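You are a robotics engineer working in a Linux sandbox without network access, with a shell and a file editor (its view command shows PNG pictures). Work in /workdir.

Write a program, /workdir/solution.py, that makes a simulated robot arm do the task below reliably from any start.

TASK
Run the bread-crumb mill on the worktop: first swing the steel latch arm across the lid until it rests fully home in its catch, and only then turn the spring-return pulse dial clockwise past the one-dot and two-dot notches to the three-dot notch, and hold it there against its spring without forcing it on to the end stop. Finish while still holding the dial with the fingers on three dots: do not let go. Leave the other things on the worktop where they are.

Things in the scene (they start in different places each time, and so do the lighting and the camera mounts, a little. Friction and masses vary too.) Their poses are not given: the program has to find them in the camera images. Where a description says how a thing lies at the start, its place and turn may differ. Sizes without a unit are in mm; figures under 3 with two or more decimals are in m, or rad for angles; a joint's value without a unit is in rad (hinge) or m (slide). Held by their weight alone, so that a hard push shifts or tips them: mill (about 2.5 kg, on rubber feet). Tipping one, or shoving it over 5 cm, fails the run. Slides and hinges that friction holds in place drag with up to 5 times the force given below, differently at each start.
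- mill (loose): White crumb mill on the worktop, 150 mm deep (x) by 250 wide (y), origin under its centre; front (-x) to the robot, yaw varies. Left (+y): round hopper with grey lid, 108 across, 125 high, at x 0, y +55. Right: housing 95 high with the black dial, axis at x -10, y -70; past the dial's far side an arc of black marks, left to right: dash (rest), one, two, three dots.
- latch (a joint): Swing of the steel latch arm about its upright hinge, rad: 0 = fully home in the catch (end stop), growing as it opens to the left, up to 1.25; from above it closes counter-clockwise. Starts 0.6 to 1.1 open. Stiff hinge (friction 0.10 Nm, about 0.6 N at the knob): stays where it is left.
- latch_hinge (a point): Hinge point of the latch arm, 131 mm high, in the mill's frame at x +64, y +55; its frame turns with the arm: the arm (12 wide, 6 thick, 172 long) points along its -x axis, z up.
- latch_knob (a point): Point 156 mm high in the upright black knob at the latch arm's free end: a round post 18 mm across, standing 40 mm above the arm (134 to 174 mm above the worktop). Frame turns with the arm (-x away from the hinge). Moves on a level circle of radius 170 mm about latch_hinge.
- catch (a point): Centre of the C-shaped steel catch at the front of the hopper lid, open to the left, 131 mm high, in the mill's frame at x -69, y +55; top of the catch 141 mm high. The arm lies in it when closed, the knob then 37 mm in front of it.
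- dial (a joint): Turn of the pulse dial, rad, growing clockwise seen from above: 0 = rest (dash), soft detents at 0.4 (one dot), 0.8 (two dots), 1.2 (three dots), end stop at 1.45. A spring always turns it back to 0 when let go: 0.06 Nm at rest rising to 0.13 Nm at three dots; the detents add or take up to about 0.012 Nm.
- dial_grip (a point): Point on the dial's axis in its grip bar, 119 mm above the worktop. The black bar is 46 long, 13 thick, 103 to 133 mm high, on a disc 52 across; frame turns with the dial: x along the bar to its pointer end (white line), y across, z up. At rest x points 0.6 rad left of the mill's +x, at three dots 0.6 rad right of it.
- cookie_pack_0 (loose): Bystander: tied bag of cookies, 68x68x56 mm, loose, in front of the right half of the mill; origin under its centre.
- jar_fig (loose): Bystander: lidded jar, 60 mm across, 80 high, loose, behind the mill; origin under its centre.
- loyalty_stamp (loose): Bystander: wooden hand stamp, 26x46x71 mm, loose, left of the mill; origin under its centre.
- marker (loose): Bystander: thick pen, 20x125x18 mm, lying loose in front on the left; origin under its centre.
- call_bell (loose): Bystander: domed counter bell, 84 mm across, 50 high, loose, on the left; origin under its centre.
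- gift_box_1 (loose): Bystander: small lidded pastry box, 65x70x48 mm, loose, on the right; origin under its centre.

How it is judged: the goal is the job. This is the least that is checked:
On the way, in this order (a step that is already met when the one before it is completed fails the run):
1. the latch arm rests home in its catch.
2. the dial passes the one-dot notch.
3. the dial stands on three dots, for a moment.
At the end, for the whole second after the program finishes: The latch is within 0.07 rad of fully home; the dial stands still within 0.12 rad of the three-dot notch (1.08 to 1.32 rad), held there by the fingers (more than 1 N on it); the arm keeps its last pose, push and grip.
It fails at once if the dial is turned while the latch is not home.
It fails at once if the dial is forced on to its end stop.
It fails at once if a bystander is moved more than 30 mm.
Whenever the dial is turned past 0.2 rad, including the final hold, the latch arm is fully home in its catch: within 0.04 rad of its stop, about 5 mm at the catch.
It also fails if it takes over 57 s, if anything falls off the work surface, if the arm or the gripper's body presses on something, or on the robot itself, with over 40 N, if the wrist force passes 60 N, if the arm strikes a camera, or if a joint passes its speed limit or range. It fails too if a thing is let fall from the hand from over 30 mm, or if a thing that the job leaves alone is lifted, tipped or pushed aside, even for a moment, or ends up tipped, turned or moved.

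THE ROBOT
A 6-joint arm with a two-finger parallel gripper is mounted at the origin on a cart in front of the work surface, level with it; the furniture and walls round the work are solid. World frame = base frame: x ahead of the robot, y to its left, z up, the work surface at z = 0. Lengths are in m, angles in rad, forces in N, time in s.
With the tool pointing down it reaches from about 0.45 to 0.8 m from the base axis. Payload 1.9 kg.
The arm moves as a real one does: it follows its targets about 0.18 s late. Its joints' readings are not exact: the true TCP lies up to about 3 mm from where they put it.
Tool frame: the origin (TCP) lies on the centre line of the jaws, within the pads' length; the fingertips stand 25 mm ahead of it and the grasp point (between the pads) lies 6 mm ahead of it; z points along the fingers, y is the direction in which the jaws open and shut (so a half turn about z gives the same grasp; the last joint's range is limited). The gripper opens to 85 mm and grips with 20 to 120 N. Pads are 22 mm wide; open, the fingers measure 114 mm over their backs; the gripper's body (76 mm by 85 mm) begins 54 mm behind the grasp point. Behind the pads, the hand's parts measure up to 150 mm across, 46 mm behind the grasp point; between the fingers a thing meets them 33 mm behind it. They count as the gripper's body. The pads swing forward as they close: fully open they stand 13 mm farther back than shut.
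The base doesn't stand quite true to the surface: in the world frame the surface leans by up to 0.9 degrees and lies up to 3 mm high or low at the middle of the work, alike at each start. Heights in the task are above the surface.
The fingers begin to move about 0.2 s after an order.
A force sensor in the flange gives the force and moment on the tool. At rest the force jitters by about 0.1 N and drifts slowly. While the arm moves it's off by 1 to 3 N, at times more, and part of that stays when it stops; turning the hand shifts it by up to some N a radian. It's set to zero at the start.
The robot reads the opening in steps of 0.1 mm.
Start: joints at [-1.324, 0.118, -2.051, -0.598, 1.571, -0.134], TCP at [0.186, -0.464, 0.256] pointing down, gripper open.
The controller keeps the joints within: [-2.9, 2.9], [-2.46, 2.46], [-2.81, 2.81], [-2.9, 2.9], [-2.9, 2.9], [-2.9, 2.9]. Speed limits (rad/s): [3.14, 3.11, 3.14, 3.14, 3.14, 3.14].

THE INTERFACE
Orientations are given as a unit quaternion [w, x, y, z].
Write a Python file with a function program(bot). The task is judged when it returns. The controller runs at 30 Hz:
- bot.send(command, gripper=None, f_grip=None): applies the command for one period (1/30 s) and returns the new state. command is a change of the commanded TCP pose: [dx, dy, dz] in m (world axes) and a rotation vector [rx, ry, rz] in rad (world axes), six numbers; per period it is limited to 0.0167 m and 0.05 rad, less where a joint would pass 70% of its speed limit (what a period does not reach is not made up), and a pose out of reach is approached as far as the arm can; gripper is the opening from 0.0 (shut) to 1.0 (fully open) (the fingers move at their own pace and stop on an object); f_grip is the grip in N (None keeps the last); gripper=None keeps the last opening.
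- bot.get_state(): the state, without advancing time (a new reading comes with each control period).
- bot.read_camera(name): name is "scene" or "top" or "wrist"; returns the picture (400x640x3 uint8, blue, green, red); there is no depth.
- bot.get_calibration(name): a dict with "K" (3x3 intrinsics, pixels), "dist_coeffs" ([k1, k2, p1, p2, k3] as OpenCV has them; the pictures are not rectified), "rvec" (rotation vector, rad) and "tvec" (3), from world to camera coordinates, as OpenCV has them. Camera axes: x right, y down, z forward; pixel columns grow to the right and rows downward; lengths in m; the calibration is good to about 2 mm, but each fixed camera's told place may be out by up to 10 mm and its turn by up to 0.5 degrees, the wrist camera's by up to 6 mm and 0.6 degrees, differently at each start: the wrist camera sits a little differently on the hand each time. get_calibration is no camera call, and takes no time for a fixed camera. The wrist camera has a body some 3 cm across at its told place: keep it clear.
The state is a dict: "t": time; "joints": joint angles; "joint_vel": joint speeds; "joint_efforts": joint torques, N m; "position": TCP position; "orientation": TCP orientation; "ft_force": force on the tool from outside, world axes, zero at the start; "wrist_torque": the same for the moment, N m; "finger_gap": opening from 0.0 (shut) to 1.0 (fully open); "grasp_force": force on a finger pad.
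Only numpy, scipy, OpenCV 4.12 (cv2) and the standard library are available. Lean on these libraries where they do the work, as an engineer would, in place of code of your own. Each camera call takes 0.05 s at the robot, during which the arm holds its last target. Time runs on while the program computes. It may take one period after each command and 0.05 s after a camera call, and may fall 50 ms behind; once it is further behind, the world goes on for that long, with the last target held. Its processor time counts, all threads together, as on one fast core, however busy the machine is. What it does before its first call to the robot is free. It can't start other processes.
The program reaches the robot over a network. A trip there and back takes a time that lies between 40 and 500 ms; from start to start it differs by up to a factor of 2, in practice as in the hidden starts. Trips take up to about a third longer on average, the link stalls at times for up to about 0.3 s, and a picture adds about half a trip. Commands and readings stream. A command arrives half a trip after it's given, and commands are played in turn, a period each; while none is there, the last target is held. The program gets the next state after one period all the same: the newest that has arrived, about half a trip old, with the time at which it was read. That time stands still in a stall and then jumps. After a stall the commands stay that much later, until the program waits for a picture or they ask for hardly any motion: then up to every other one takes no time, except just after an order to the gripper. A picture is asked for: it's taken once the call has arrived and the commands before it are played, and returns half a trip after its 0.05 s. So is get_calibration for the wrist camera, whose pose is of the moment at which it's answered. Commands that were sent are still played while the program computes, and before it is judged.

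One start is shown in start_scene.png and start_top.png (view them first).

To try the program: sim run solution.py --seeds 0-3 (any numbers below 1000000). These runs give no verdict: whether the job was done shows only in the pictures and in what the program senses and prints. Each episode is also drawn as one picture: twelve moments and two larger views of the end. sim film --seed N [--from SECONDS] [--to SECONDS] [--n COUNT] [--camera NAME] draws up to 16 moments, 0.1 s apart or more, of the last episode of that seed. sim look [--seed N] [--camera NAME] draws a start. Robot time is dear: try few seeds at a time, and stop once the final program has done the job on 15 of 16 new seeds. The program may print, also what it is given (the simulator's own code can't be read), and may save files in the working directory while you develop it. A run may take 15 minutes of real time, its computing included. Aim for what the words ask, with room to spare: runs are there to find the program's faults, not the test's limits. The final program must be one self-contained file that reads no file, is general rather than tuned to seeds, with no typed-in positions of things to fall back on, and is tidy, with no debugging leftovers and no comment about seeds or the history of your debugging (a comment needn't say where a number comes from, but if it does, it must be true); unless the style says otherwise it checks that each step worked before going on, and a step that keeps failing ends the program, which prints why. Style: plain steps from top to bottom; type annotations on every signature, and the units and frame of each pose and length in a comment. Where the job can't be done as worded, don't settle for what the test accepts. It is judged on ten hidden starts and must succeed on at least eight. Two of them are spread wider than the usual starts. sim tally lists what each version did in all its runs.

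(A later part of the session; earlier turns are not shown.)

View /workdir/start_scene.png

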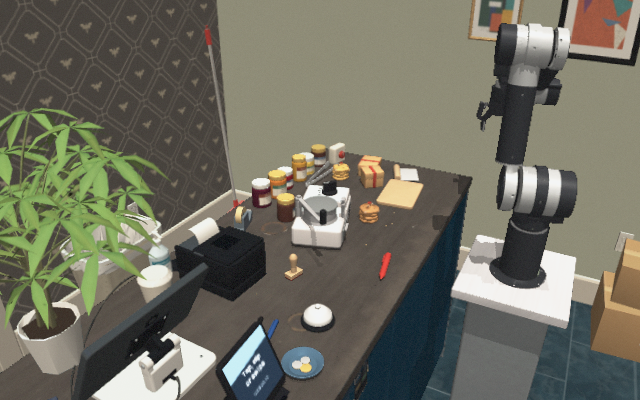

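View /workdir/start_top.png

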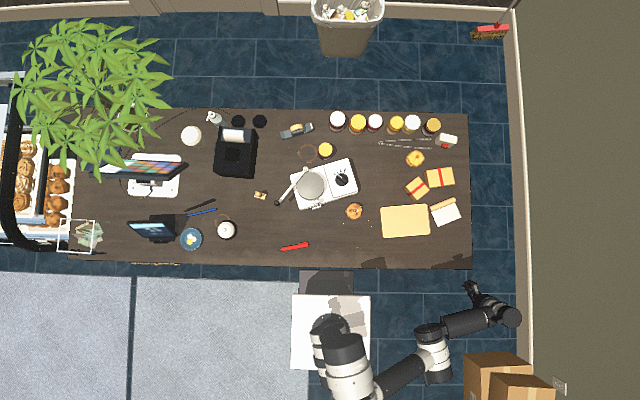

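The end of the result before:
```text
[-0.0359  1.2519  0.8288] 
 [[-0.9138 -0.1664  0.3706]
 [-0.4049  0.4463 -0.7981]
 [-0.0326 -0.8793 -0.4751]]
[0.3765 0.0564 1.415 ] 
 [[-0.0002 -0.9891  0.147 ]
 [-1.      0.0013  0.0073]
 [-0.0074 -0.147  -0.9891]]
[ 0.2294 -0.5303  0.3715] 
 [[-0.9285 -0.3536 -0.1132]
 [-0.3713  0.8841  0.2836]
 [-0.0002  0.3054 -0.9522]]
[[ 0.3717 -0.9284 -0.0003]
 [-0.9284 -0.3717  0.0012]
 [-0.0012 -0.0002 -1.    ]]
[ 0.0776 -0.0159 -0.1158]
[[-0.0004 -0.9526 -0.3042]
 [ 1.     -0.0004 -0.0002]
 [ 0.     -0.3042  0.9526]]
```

```bash
cd /workdir; cat > dev/collect.py <<'E'
import numpy as np, cv2, pickle, time, glob
from scipy.spatial.transform import Rotation as R
def down(yaw): return R.from_euler('z',yaw)*R.from_euler('x',np.pi)
def project(P,c): return cv2.projectPoints(np.ascontiguousarray(P,float).reshape(-1,3),c['rvec'],c['tvec'],c['K'],c['dist_coeffs'])[0].reshape(-1,2)
def coarse(im,c):
    st=0.004
    xs=np.arange(0.25,1.05,st); ys=np.arange(-0.55,0.55,st)
    X,Y=np.meshgrid(xs,ys)
    uv=project(np.stack([X,Y,0*X+0.095],-1),c).reshape(*X.shape,2).astype(np.float32)
    g=cv2.remap(im.min(2),uv,None,cv2.INTER_LINEAR).astype(np.float32)
    a=np.arange(-40,41)*st; U,V=np.meshgrid(a,a); best=(-1,)
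    for yaw in np.arange(-1.2,1.2,0.05):
        x=np.cos(yaw)*U+np.sin(yaw)*V; y=-np.sin(yaw)*U+np.cos(yaw)*V
        t=((abs(x)<.075)&(abs(y)<.125)).astype(np.float32)
        t[np.hypot(x,y-.055)<.054]=.65; t[np.hypot(x+.01,y+.07)<.026]=0
        _,m,_,l=cv2.minMaxLoc(cv2.matchTemplate(g,t,cv2.TM_CCOEFF_NORMED))
        if m>best[0]: best=(m,xs[l[0]+40],ys[l[1]+40],yaw)
    return best
def program(bot):
    s=bot.get_state(); cur=[s['position'].copy(),R.from_quat(s['orientation'],scalar_first=True)]
    log=[]
    def send(c,g=None):
        s=bot.send(c,g); log.append((cur[0].copy(),s)); return s
    def move(p,yaw,g=None):
        d=np.array(p)-cur[0]; r=(down(yaw)*cur[1].inv()).as_rotvec()
        n=int(max(np.linalg.norm(d)/.012,np.linalg.norm(r)/.04,8)*1.57)+1
        w=np.diff((1-np.cos(np.linspace(0,np.pi,n+1)))/2)
        for k in w:
            cur[0]=cur[0]+d*k; send(np.r_[d*k,r*k],g)
        cur[1]=down(yaw)
        for k in range(14): s=send(np.zeros(6))
    out={'views':[]}
    c=bot.get_calibration('top'); im=bot.read_camera('top'); out['top']=(im,c)
    t=time.process_time(); m,x,y,yaw=coarse(im,c); print(m,x,y,yaw,time.process_time()-t)
    out['coarse']=(x,y,yaw)
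    Rm=R.from_euler('z',yaw)
    move([0.40,-0.35,0.32],-0.7)
    for (mx,my,z,dy) in [(-.04,.02,.32,0),(-.01,.06,.30,-1.4),(0,-.03,.30,1.4),(-.04,-.08,.22,.6),(-.09,.055,.25,0)]:
        p=Rm.apply([mx,my,z])+[x,y,0]
        move(p,yaw+dy)
        im=bot.read_camera('wrist'); c=bot.get_calibration('wrist'); s=send(np.zeros(6))
        print(round(s['t'],2),(s['position']-p).round(4),(R.from_quat(s['orientation'],scalar_first=True)*cur[1].inv()).as_rotvec().round(4),s['ft_force'].round(2),s['joints'].round(2))
        out['views'].append((im,c,s))
    out['log']=log
    pickle.dump(out,open(f'/workdir/dev/d_{x:.3f}_{y:.3f}.pkl','wb'))
E
sim run dev/collect.py --seeds 1-3; ls dev
```

```text
seed 1: ran (15.66 s)
  peaks (forces smoothed over 0.04 s; joint_speed as a share of its limit): {'wrist_N': 0.97, 'joint_speed': 0.43}
  printed:
    0.8701907992362976 0.5820000000000003 0.026000000000000467 0.4500000000000015 0.15591515099999997
    4.14 [-0.     -0.0006  0.0006] [-0.0001 -0.0012 -0.0005] [ 0.3   5.65 -0.54] [-0.08  0.13 -1.79 -0.35  1.57 -0.53]
    6.67 [ 0.0004 -0.      0.0012] [ 0.     -0.0017  0.0002] [ 0.37  0.95 -0.21] [ 0.02  0.19 -1.79 -0.41  1.57  0.97]
    11.03 [ 0.     -0.0003  0.0005] [ 0.0009  0.0001 -0.0001] [-2.76  6.08 -0.09] [-0.11  0.3  -1.64 -0.37  1.57 -1.96]
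    12.8 [ 0.0001 -0.0001  0.0007] [ 0.001  -0.0009  0.0004] [-1.19  6.44  1.1 ] [-0.22  0.39 -1.83 -0.65  1.57 -1.27]
    14.3 [ 0.0003 -0.0005  0.0003] [ 0.0011 -0.0013 -0.0006] [0.88 4.95 0.04] [-0.07  0.07 -2.13 -0.63  1.57 -0.51]
seed 2: ran (15.78 s)
  peaks (forces smoothed over 0.04 s; joint_speed as a share of its limit): {'wrist_N': 1.0, 'joint_speed': 0.48}
  printed:
    0.8532743453979492 0.6420000000000003 0.006000000000000449 -0.2499999999999991 0.15135153700000004
    4.3 [-0.     -0.0004  0.0006] [-0.0001 -0.0012 -0.0004] [0.41 0.22 0.6 ] [-0.05  0.32 -1.54 -0.29  1.57  0.2 ]
    6.83 [-0.0001 -0.0002  0.0004] [-0.0012  0.0007  0.    ] [-0.68 -1.04 -0.13] [-0.    0.45 -1.42 -0.3   1.57  1.65]
    11.18 [ 0.0001 -0.0003  0.0005] [ 0.0008 -0.0007 -0.0001] [-0.69  0.96 -0.24] [-0.14  0.41 -1.48 -0.32  1.57 -1.29]
    12.94 [ 0.0002 -0.0001  0.0009] [ 0.0007 -0.0019  0.0004] [-0.72  0.79  0.55] [-0.22  0.39 -1.82 -0.65  1.57 -0.57]
    14.43 [ 0.     -0.0007  0.0001] [-0.     -0.0007 -0.0007] [ 0.11  0.61 -0.45] [ 0.02  0.32 -1.82 -0.56  1.57  0.28]
seed 3: ran (15.51 s, 0.09 s of it while the program computed)
  peaks (forces smoothed over 0.04 s; joint_speed as a share of its limit): {'wrist_N': 0.99, 'joint_speed': 0.48}
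  printed:
    0.892979621887207 0.5940000000000003 0.002000000000000446 -0.049999999999998934 0.15107738699999995
    4.17 [-0.     -0.0005  0.0006] [-0.0001 -0.0013 -0.0004] [-1.43  0.12 -0.51] [-0.08  0.18 -1.73 -0.34  1.57 -0.03]
    6.66 [-0.0001 -0.0002  0.0004] [-0.0012  0.0005  0.0001] [-0.08  0.09  0.01] [-0.01  0.29 -1.65 -0.38  1.57  1.44]
    10.98 [ 0.0001 -0.0003  0.0006] [ 0.0009 -0.0007 -0.0001] [-1.6  -0.85 -0.67] [-0.16  0.3  -1.64 -0.37  1.57 -1.51]
    12.71 [ 0.0002 -0.0001  0.0007] [ 0.0008 -0.0014  0.0005] [-1.59 -0.31 -0.94] [-0.26  0.32 -1.93 -0.69  1.57 -0.81]
    14.17 [ 0.0003 -0.0006  0.0004] [ 0.0006 -0.0014 -0.0008] [-1.37  0.3  -0.85] [-0.01  0.16 -2.03 -0.62  1.57  0.04]
seed 1 drawn, picture: /workdir/pics/film_4_1.png
seed 2 drawn, picture: /workdir/pics/film_4_2.png
seed 3 drawn, picture: /workdir/pics/film_4_3.png
3 run
collect.py
d_0.582_0.026.pkl
d_0.594_0.002.pkl
d_0.642_0.006.pkl
m.png
p_scene.png
p_top.png
p_wrist.png
probe.py
```

```bash
cd /workdir; python3 -c "
import cv2,numpy as np,pickle,glob
D=[pickle.load(open(f,'rb')) for f in sorted(glob.glob('dev/d_*.pkl'))]
cv2.imwrite('dev/m.png',np.hstack([np.vstack([v[0] for v in d['views']]) for d in D]))"
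```

View /workdir/dev/m.png

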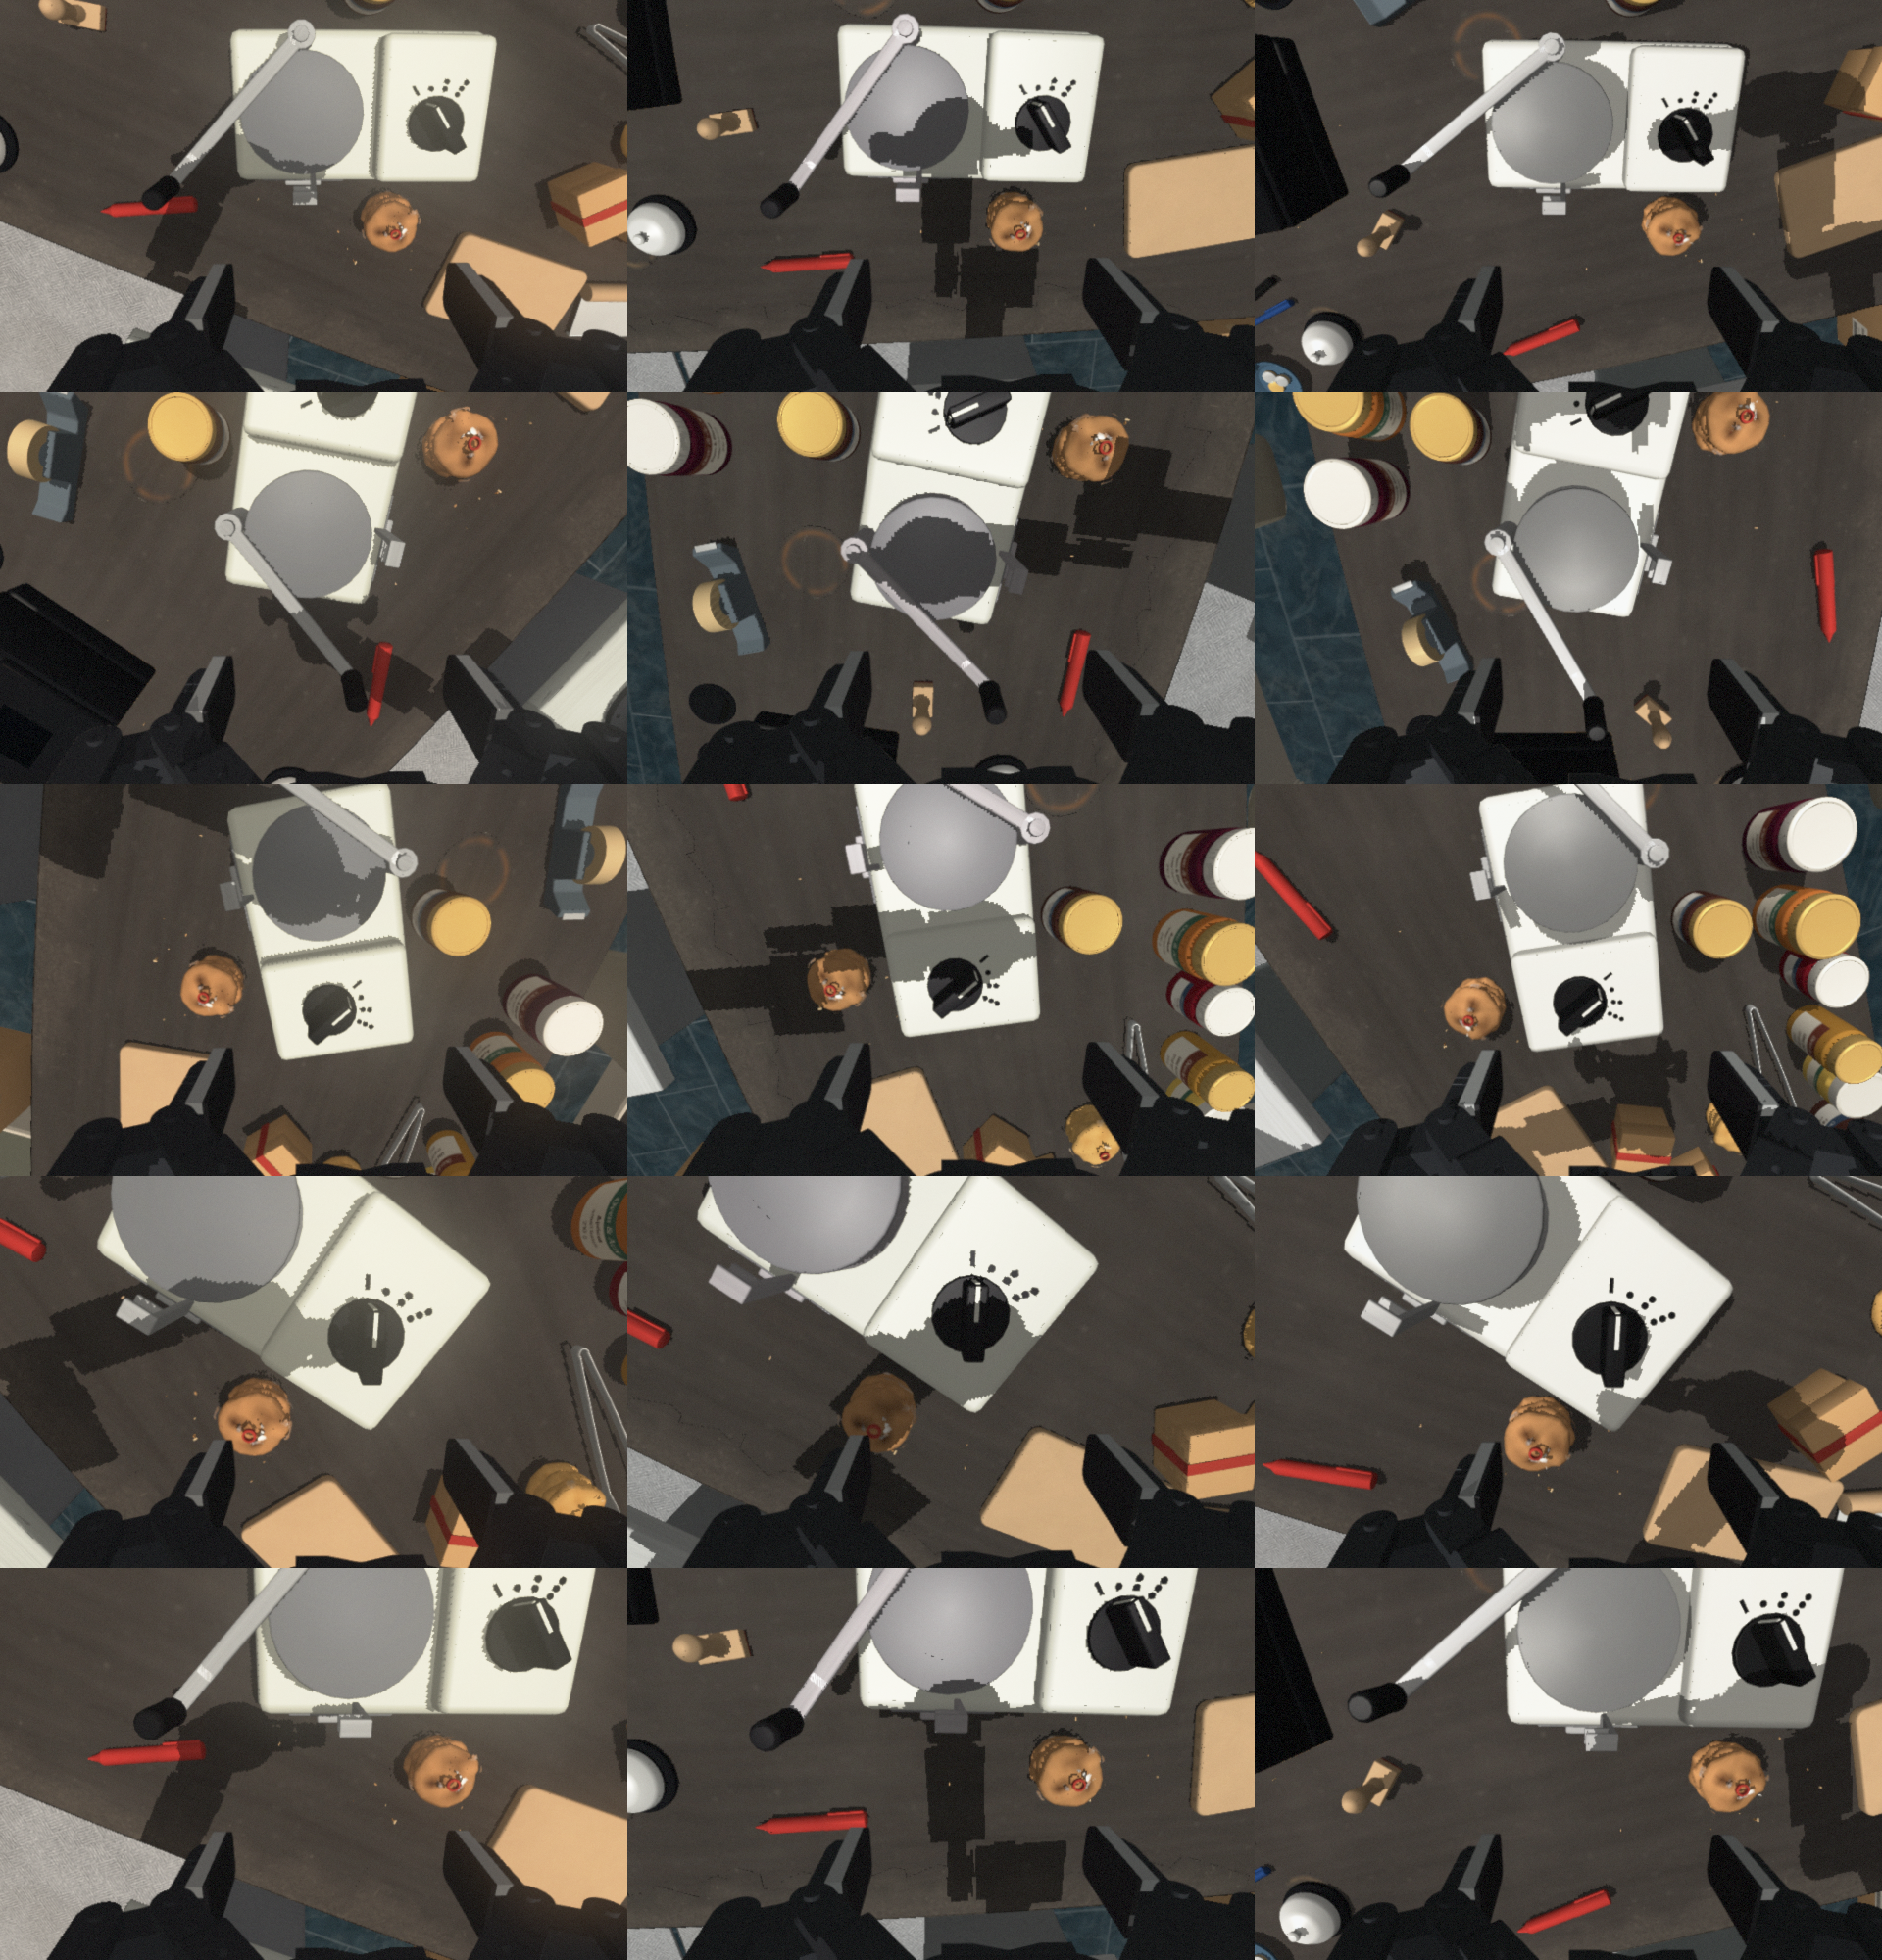

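```bash
cd /workdir; cat > dev/rect.py <<'E'
import cv2,numpy as np,pickle,glob
from collect import project
D=[pickle.load(open(f,'rb')) for f in sorted(glob.glob('d_*.pkl'))]
a=cv2.resize(D[2]['views'][0][0][20:240,100:520],None,fx=4,fy=4,interpolation=cv2.INTER_CUBIC)
b=cv2.resize(D[1]['views'][3][0][0:260,70:490],None,fx=4,fy=4,interpolation=cv2.INTER_CUBIC)
cv2.imwrite('m.png',np.vstack([a,b]))
from scipy.spatial.transform import Rotation as R
np.set_printoptions(precision=4,suppress=True)
for d in D:
  for im,c,s in d['views']:
    Rc=R.from_rotvec(c['rvec']).inv(); p=-Rc.apply(c['tvec']); Rt=R.from_quat(s['orientation'],scalar_first=True)
    print(Rt.inv().apply(p-s['position']),(Rt.inv()*Rc).as_rotvec(),c['K'][0,[0,2]],c['dist_coeffs'][0])
import matplotlib
E
cd dev; python3 rect.py
```

View /workdir/dev/m.png

```text
[ 0.0776 -0.0158 -0.1158] [-0.2426 -0.2427  1.5577] [370.5801 316.6352] -0.041061975464236296
[ 0.0776 -0.0159 -0.1158] [-0.2426 -0.2427  1.5575] [370.5801 316.6352] -0.041061975464236296
[ 0.0776 -0.0159 -0.1158] [-0.2426 -0.2427  1.5575] [370.5801 316.6352] -0.041061975464236296
[ 0.0777 -0.0159 -0.1159] [-0.2426 -0.2426  1.5574] [370.5801 316.6352] -0.041061975464236296
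[ 0.0776 -0.0158 -0.1158] [-0.2426 -0.2428  1.5577] [370.5801 316.6352] -0.041061975464236296
[ 0.0776 -0.0158 -0.1158] [-0.2425 -0.2427  1.5576] [370.5801 316.6352] -0.041061975464236296
[ 0.0776 -0.0159 -0.1158] [-0.2429 -0.243   1.5575] [370.5801 316.6352] -0.041061975464236296
[ 0.0776 -0.0159 -0.1158] [-0.2426 -0.2427  1.5576] [370.5801 316.6352] -0.041061975464236296
[ 0.0777 -0.0159 -0.1159] [-0.2426 -0.2426  1.5574] [370.5801 316.6352] -0.041061975464236296
[ 0.0777 -0.0157 -0.1158] [-0.2422 -0.2431  1.5577] [370.5801 316.6352] -0.041061975464236296
[ 0.0776 -0.0158 -0.1158] [-0.2425 -0.2427  1.5576] [370.5801 316.6352] -0.041061975464236296
[ 0.0776 -0.0159 -0.1158] [-0.2426 -0.2426  1.5575] [370.5801 316.6352] -0.041061975464236296
[ 0.0776 -0.0159 -0.1158] [-0.2426 -0.2427  1.5576] [370.5801 316.6352] -0.041061975464236296
[ 0.0776 -0.0159 -0.1159] [-0.2425 -0.2425  1.5575] [370.5801 316.6352] -0.041061975464236296
[ 0.0777 -0.0157 -0.1157] [-0.2426 -0.2429  1.5577] [370.5801 316.6352] -0.041061975464236296
Traceback (most recent call last):
  File "/workdir/dev/rect.py", line 13, in <module>
    import matplotlib
ModuleNotFoundError: No module named 'matplotlib'
```

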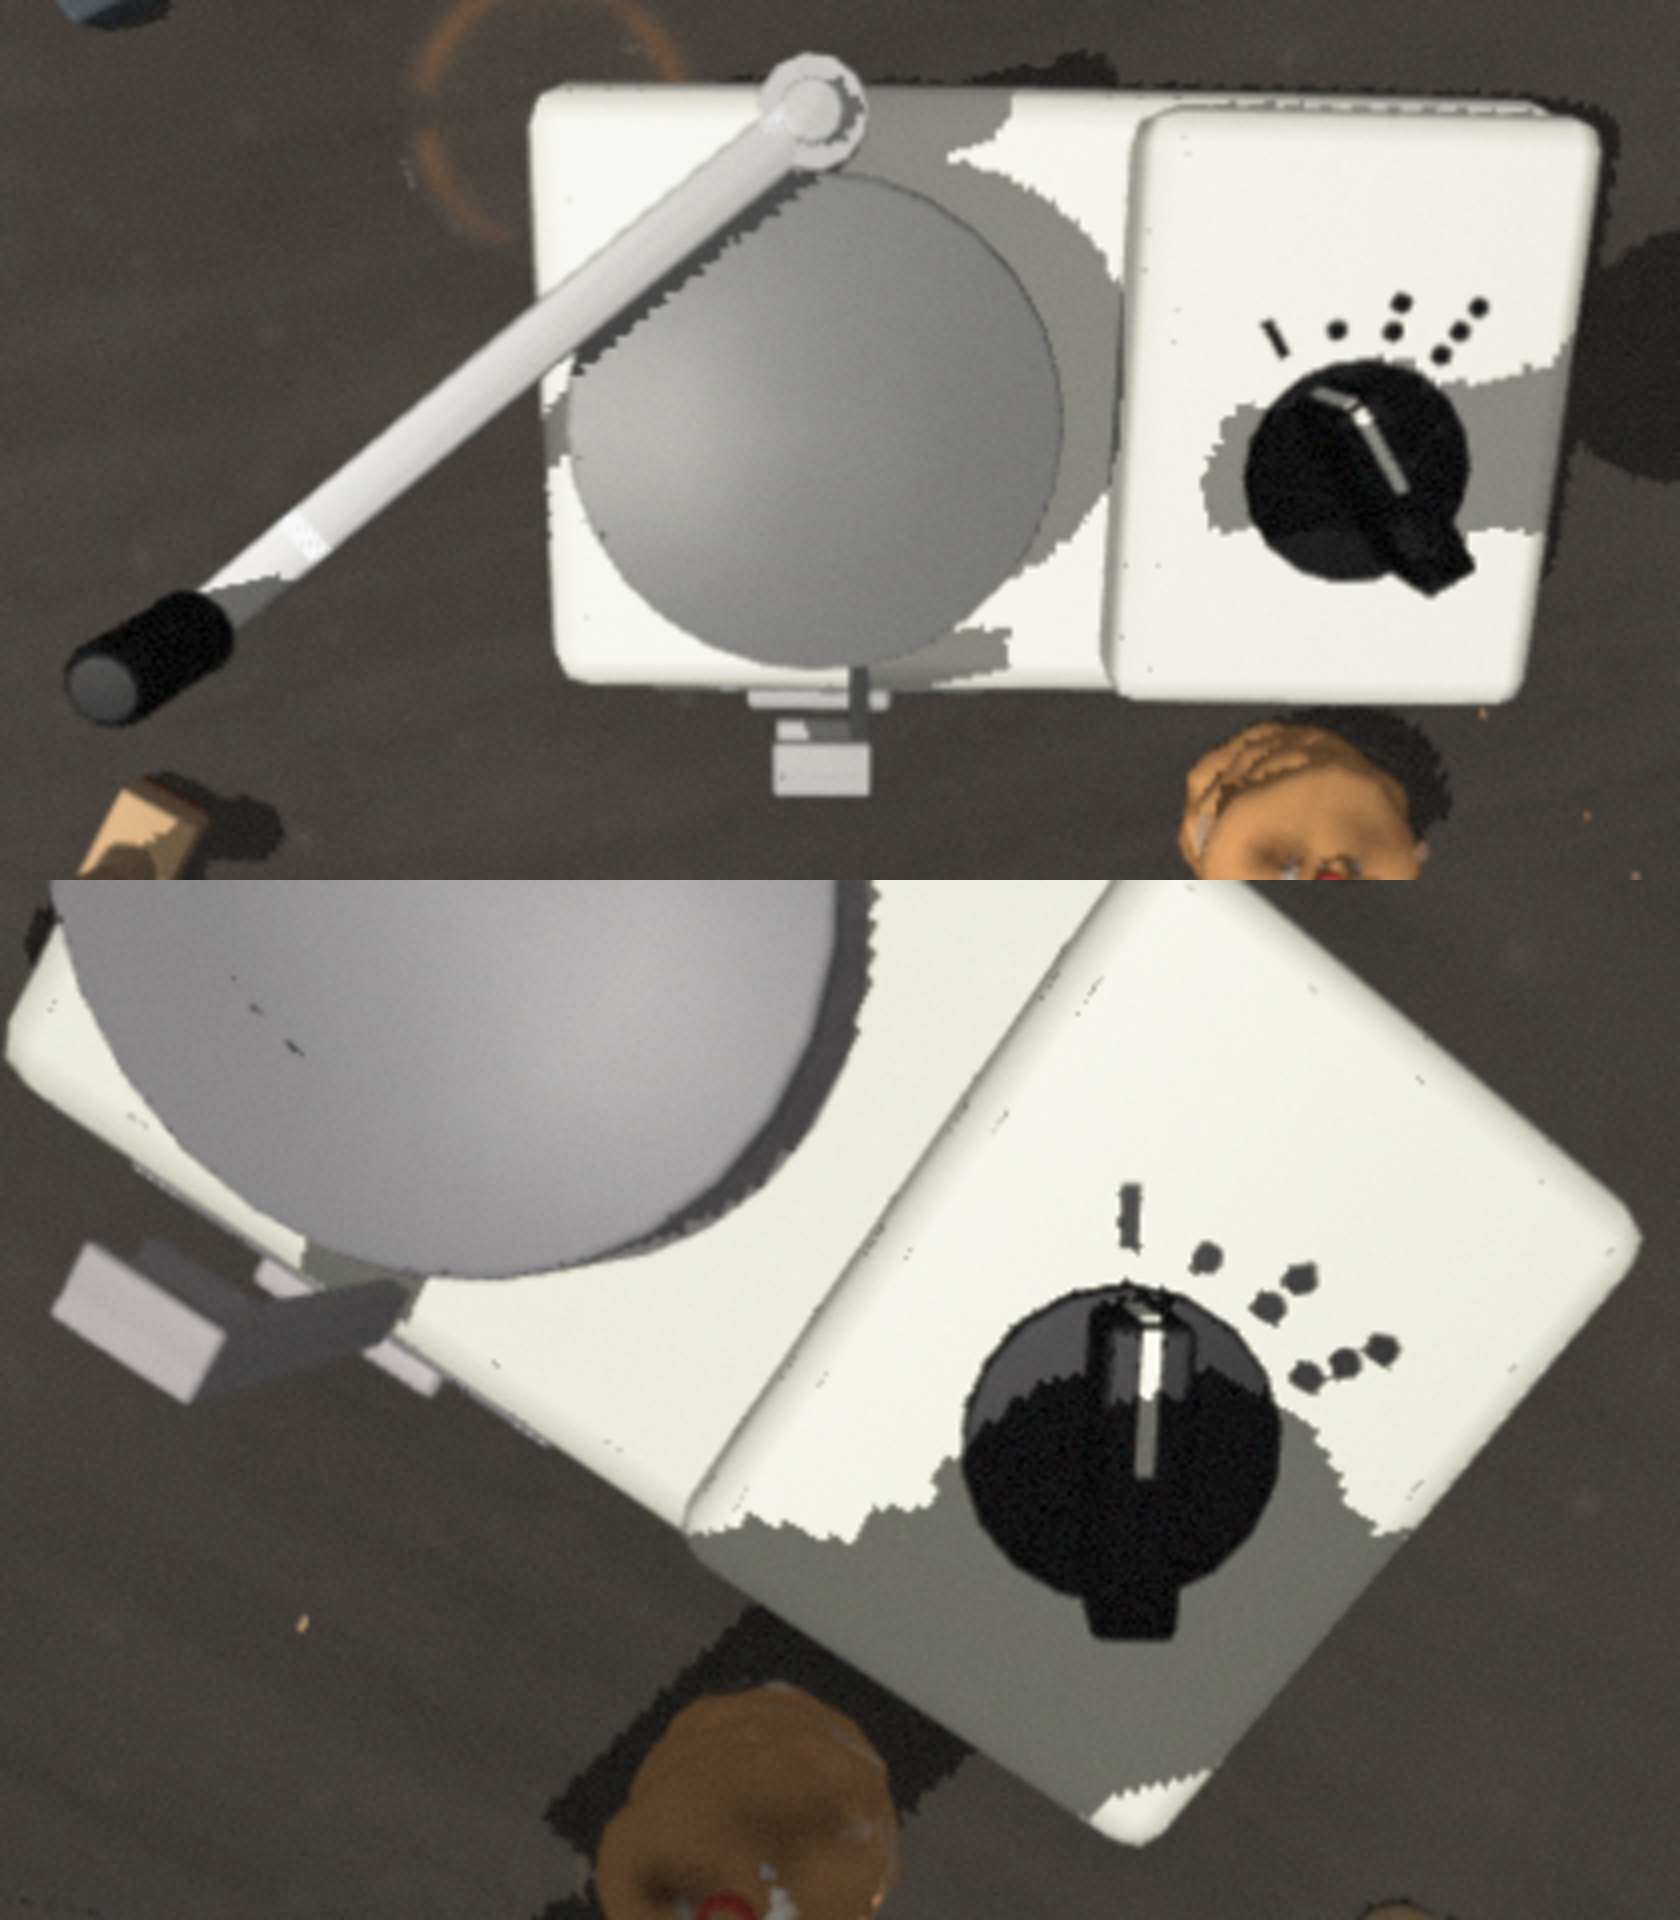

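```bash
cd /workdir/dev; cat > dims.py <<'E'
import cv2,numpy as np,pickle,glob,time
from scipy.spatial.transform import Rotation as R
from scipy.optimize import least_squares
from scipy.ndimage import map_coordinates
np.set_printoptions(precision=4,suppress=True,linewidth=200)
D=[pickle.load(open(f,'rb')) for f in sorted(glob.glob('d_*.pkl'))]
def box(x0,x1,y0,y1,z0,z1): return np.array([[x,y,z] for x in(x0,x1) for y in (y0,y1) for z in (z0,z1)])
def rbox(x0,x1,y0,y1,z0,z1,r):
    d=np.array([[i,j,k] for i in(-1,0,1) for j in(-1,0,1) for k in(-1,0,1) if (i,j,k)!=(0,0,0)],float); d/=np.linalg.norm(d,axis=1)[:,None]
    return (box(x0+r,x1-r,y0+r,y1-r,z0+r,z1-r)[:,None]+r*d).reshape(-1,3)
def cyl(x,y,r,z0,z1):
    a=np.linspace(0,2*np.pi,36,endpoint=False)
    return np.array([[x+r*np.cos(t),y+r*np.sin(t),z] for z in(z0,z1) for t in a])
names='h0 hx0 hx1 hy0 hy1 lidr lidz0 discz0 hubr cx0 cx1 cy0 cy1 bx by discr armw'.split()
d0=np.array([60,-70,70,-122,-20,54,115,96,12,-75,-63,45,65,75,125,26,6.])
def parts(d,th):
    h0,hx0,hx1,hy0,hy1,lidr,lidz0,dz0,hubr,cx0,cx1,cy0,cy1,bx,by,dr,aw=d
    L=lambda P:R.from_euler('z',-th).apply(P)+[64,55,0]
    return [(L(cyl(-170,0,9,134,174)),-1),(box(cx0,cx1,cy0,cy1,138,141),1),(L(cyl(0,0,hubr,128,134)),0),(L(box(-172,0,-aw,aw,128,134)),0),
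     (R.from_euler('z',.6).apply(box(-23,23,-6.5,6.5,103,133))+[-10,-70,0],-1),(cyl(-10,-70,dr,dz0,103),-1),(cyl(0,55,lidr,lidz0,125),0),
     (rbox(hx0,hx1,hy0,hy1,40,95,6),1),(rbox(-bx,bx,-by,by,4,h0,6),1)]
class V:
    def __init__(s,im,c):
        s.K=c['K']; s.im=cv2.undistort(im,s.K,c['dist_coeffs']); s.R=R.from_rotvec(c['rvec']); s.t=c['tvec']
        g=cv2.GaussianBlur(cv2.cvtColor(s.im,cv2.COLOR_BGR2GRAY).astype(np.float32),(0,0),.8); s.g=g
    def proj(s,P,p):
        W=R.from_euler('xyz',p[3:6]).apply(P*1e-3)+p[:3]
        C=R.from_rotvec(p[10:13]).apply(s.R.apply(W)+s.t+p[7:10])
        return (C@s.K.T)[:,:2]/C[:,2:]
def outline(v,p,d):
    out=[];hulls=[];off=0
    PP=parts(d,p[6])
    for k,(P,pol) in enumerate(PP):
        uv=v.proj(P,p).astype(np.float32); h=cv2.convexHull(uv,returnPoints=False)[:,0]; h=np.r_[h,h[0]]
        hulls.append(uv[h]); cum=np.r_[0,np.cumsum(np.linalg.norm(np.diff(uv[h],axis=0),axis=1))]
        for sdist in np.arange(0,cum[-1],4):
            i=np.searchsorted(cum,sdist,'right')-1; f=(sdist-cum[i])/(cum[i+1]-cum[i]); a,b=h[i],h[i+1]
            q=uv[a]*(1-f)+uv[b]*f; t=uv[b]-uv[a]; n=np.array([t[1],-t[0]])/np.linalg.norm(t)
            if not(8<q[0]<632 and 8<q[1]<392) or (q[1]>255 and not 270<q[0]<440): continue
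            if any(cv2.pointPolygonTest(H,tuple(map(float,q)),True)>-3 for H in hulls[:-1]): continue
            if k==7 and cv2.pointPolygonTest(cv2.convexHull(v.proj(PP[8][0],p).astype(np.float32)),tuple(map(float,q)),True)>-1: continue
            out.append((a+off,b+off,f,*n,pol,k))
        off+=len(P)
    return np.array(out)
def pts(o,d,th):
    A=np.vstack([P for P,_ in parts(d,th)]); return A[o[:,0].astype(int)]*(1-o[:,2:3])+A[o[:,1].astype(int)]*o[:,2:3]
def samp(v,q): return map_coordinates(v.g,[q[...,1],q[...,0]],order=1,mode='nearest')
def resp(v,q,n,pol):
    e=samp(v,q-n)-samp(v,q+n); return np.where(pol==0,abs(e),e*pol)
def match(v,p,d,rad,shift=0,skip=()):
    o=outline(v,p,d); o=o[~np.isin(o[:,6],skip)]; q=v.proj(pts(o,d,p[6]),p); n=o[:,3:5]
    if shift:
        S=np.mgrid[-shift:shift+1:2,-shift:shift+1:2].reshape(2,-1).T
        q=q+S[np.clip(resp(v,q+S[:,None],n,o[:,5]),0,40).sum(1).argmax()]
    s=np.arange(-rad,rad+.1,.25); e=resp(v,q+s[:,None,None]*n,n,o[:,5]); i=e.argmax(0); ok=(e.max(0)>10)&(i>0)&(i<len(s)-1)
    return o[ok],(q+s[i,None]*n)[ok]
def res(v,m,p,d): return ((v.proj(pts(m[0],d,p[6]),p)-m[1])*m[0][:,3:5]).sum(1)
def prior(p): return np.r_[p[2]/.003,p[3:5]/.01,p[7:10]/.003,p[10:13]/.006]
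def fit(vs,ms,p,d): return least_squares(lambda p:np.concatenate([res(v,m,p,d) for v,m in zip(vs,ms)]+[prior(p)]),p,loss='soft_l1',f_scale=.7,x_scale=.01,max_nfev=15).x
if __name__=='__main__':
  VS=[];PS=[]
  for dd in D:
    vs=[V(im,c) for im,c,s in dd['views']]; x,y,yaw=dd['coarse']; p=np.r_[x,y,0,0,0,yaw,.8,np.zeros(6)]
    v=vs[0]
    for rad,sh in((6,30),(4,0)): p=fit([v],[match(v,p,d0,rad,sh,(0,2,3))],p,d0)
    sc=[]
    for th in np.arange(.4,1.25,.015):
        p[6]=th;o=outline(v,p,d0);o=o[o[:,6]==3];sc.append(np.clip(resp(v,v.proj(pts(o,d0,th),p),o[:,3:5],1),0,40).mean())
    p[6]=.4+.015*np.argmax(sc)
    for rad,sh in((5,20),(4,0),(3,0)): p=fit(vs,[match(v,p,d0,rad,sh) for v in vs],p,d0)
    print(dd['coarse'],p); VS.append(vs);PS.append(p)
  d=d0.copy()
  for it,rad in enumerate((6,4,3,2)):
    MS=[[match(v,p,d,rad) for v in vs] for vs,p in zip(VS,PS)]
    def f(z):
        d=z[:len(d0)]*1e3;P=z[len(d0):].reshape(-1,13)
        return np.concatenate([res(v,m,p,d) for vs,ms,p in zip(VS,MS,P) for v,m in zip(vs,ms)]+[prior(p) for p in P]+[(d-d0)/10])
    r=least_squares(f,np.r_[d*1e-3,np.ravel(PS)],loss='soft_l1',f_scale=.5,x_scale=.01,max_nfev=10);d=r.x[:len(d0)]*1e3;PS=r.x[len(d0):].reshape(-1,13)
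    print(dict(zip(names,d.round(1).tolist())),np.median(abs(r.fun)))
  print(PS)
  ims=[]
  for vs,p,ms in zip(VS,PS,MS):
    for v,m in zip(vs,ms):
        im=cv2.resize(v.im,None,fx=2,fy=2); o=outline(v,p,d)
        for q in v.proj(pts(o,d,p[6]),p): cv2.circle(im,tuple((q*2+.5).round().astype(int)),1,(0,0,255),-1)
        ims.append(im[:600,150:1100])
  cv2.imwrite('m.png',np.vstack([np.hstack([ims[a],ims[b]]) for a,b in((0,6),(12,8),(4,10))]))
  pickle.dump((PS,d),open('fit.pk','wb'))
  # marks
  for vs,p in zip(VS,PS):
    v=vs[3]; a=np.arange(-70,70,.25);X,Y=np.meshgrid(a,a);uv=v.proj(np.c_[X.ravel()-10,Y.ravel()-70,X.ravel()*0+95],p).reshape(*X.shape,2)
    n,l,st,c=cv2.connectedComponentsWithStats((samp(v,uv)<140).astype(np.uint8)); c=c*.25-70
    print([(round(np.hypot(*q),1),round(np.arctan2(q[1],q[0]),3),s[4]/16) for q,s in zip(c,st) if 100<s[4]<800])
E
time python3 dims.py | sed 's/np.float64//g'
```

View /workdir/dev/m.png

```text
((0.5820000000000003), (0.026000000000000467), (0.4500000000000015)) [ 0.5951  0.0139 -0.0013 -0.0019  0.0059  0.421   0.7486 -0.0028  0.0044  0.0025  0.0044 -0.0017 -0.0266]
((0.5940000000000003), (0.002000000000000446), (-0.049999999999998934)) [ 0.6011  0.0088 -0.0005  0.004   0.0082 -0.0923  0.6434  0.0023  0.0011  0.0009  0.0019 -0.0078 -0.0202]
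((0.6420000000000003), (0.006000000000000449), (-0.2499999999999991)) [ 0.6397  0.0029 -0.0013  0.0304  0.0174 -0.2711  0.8936  0.0005  0.0054  0.0039  0.0036  0.0039 -0.0048]
{'h0': 69.3, 'hx0': -69.8, 'hx1': 69.4, 'hy0': -122.8, 'hy1': -19.7, 'lidr': 53.5, 'lidz0': 99.6, 'discz0': 98.0, 'hubr': 10.3, 'cx0': -75.4, 'cx1': -64.6, 'cy0': 42.5, 'cy1': 62.7, 'bx': 74.5, 'by': 124.3, 'discr': 25.6, 'armw': 5.3} 0.4494570052360634
{'h0': 69.7, 'hx0': -69.8, 'hx1': 69.4, 'hy0': -122.8, 'hy1': -20.0, 'lidr': 53.3, 'lidz0': 110.7, 'discz0': 98.6, 'hubr': 10.3, 'cx0': -75.4, 'cx1': -64.7, 'cy0': 42.5, 'cy1': 62.7, 'bx': 74.5, 'by': 124.4, 'discr': 25.7, 'armw': 5.3} 0.4491788703682017
{'h0': 69.6, 'hx0': -69.8, 'hx1': 69.5, 'hy0': -122.8, 'hy1': -20.4, 'lidr': 53.1, 'lidz0': 113.1, 'discz0': 98.8, 'hubr': 10.3, 'cx0': -75.4, 'cx1': -64.7, 'cy0': 42.5, 'cy1': 62.6, 'bx': 74.5, 'by': 124.4, 'discr': 25.7, 'armw': 5.3} 0.4246729147447048
{'h0': 69.3, 'hx0': -69.7, 'hx1': 69.5, 'hy0': -122.8, 'hy1': -20.4, 'lidr': 53.0, 'lidz0': 112.7, 'discz0': 98.9, 'hubr': 10.3, 'cx0': -75.3, 'cx1': -64.7, 'cy0': 42.5, 'cy1': 62.5, 'bx': 74.5, 'by': 124.4, 'discr': 25.7, 'armw': 5.2} 0.36010127478213505
[[ 0.5965  0.0147 -0.0009  0.0055 -0.0075  0.4278  0.7548 -0.0045  0.0027  0.0037  0.0005  0.0013 -0.0176]
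 [ 0.6023  0.0095 -0.0005  0.0128 -0.001  -0.0883  0.6484  0.0008  0.0001  0.0017 -0.0007 -0.0036 -0.0127]
 [ 0.6407  0.002  -0.0009  0.0175  0.0021 -0.2714  0.9011  0.0004  0.0046  0.0055  0.0024  0.0048 -0.0058]]
[((46.1), (-0.622), (14.1875)), ((39.5), (-0.623), (13.8125)), ((33.1), (-0.631), (12.9375)), ((39.2), (-0.223), (14.875)), ((32.6), (-0.232), (15.3125)), ((32.2), (0.175), (15.25)), ((35.5), (0.582), (20.3125)), ((69.6), (0.85), (8.875)), ((80.8), (0.702), (13.5625))]
[((46.0), (-0.62), (19.5625)), ((39.6), (-0.627), (18.5)), ((33.1), (-0.633), (18.5625)), ((39.2), (-0.224), (18.1875)), ((32.5), (-0.229), (18.1875)), ((32.2), (0.174), (15.5625)), ((35.5), (0.582), (24.0)), ((70.1), (1.406), (32.5625))]
[((46.2), (-0.622), (17.25)), ((39.6), (-0.626), (17.0)), ((33.1), (-0.63), (16.375)), ((39.2), (-0.228), (16.6875)), ((32.7), (-0.232), (17.0625)), ((32.3), (0.171), (17.0625)), ((35.6), (0.581), (26.1875))]

real	0m44.510s
user	0m59.354s
sys	0m0.425s
```

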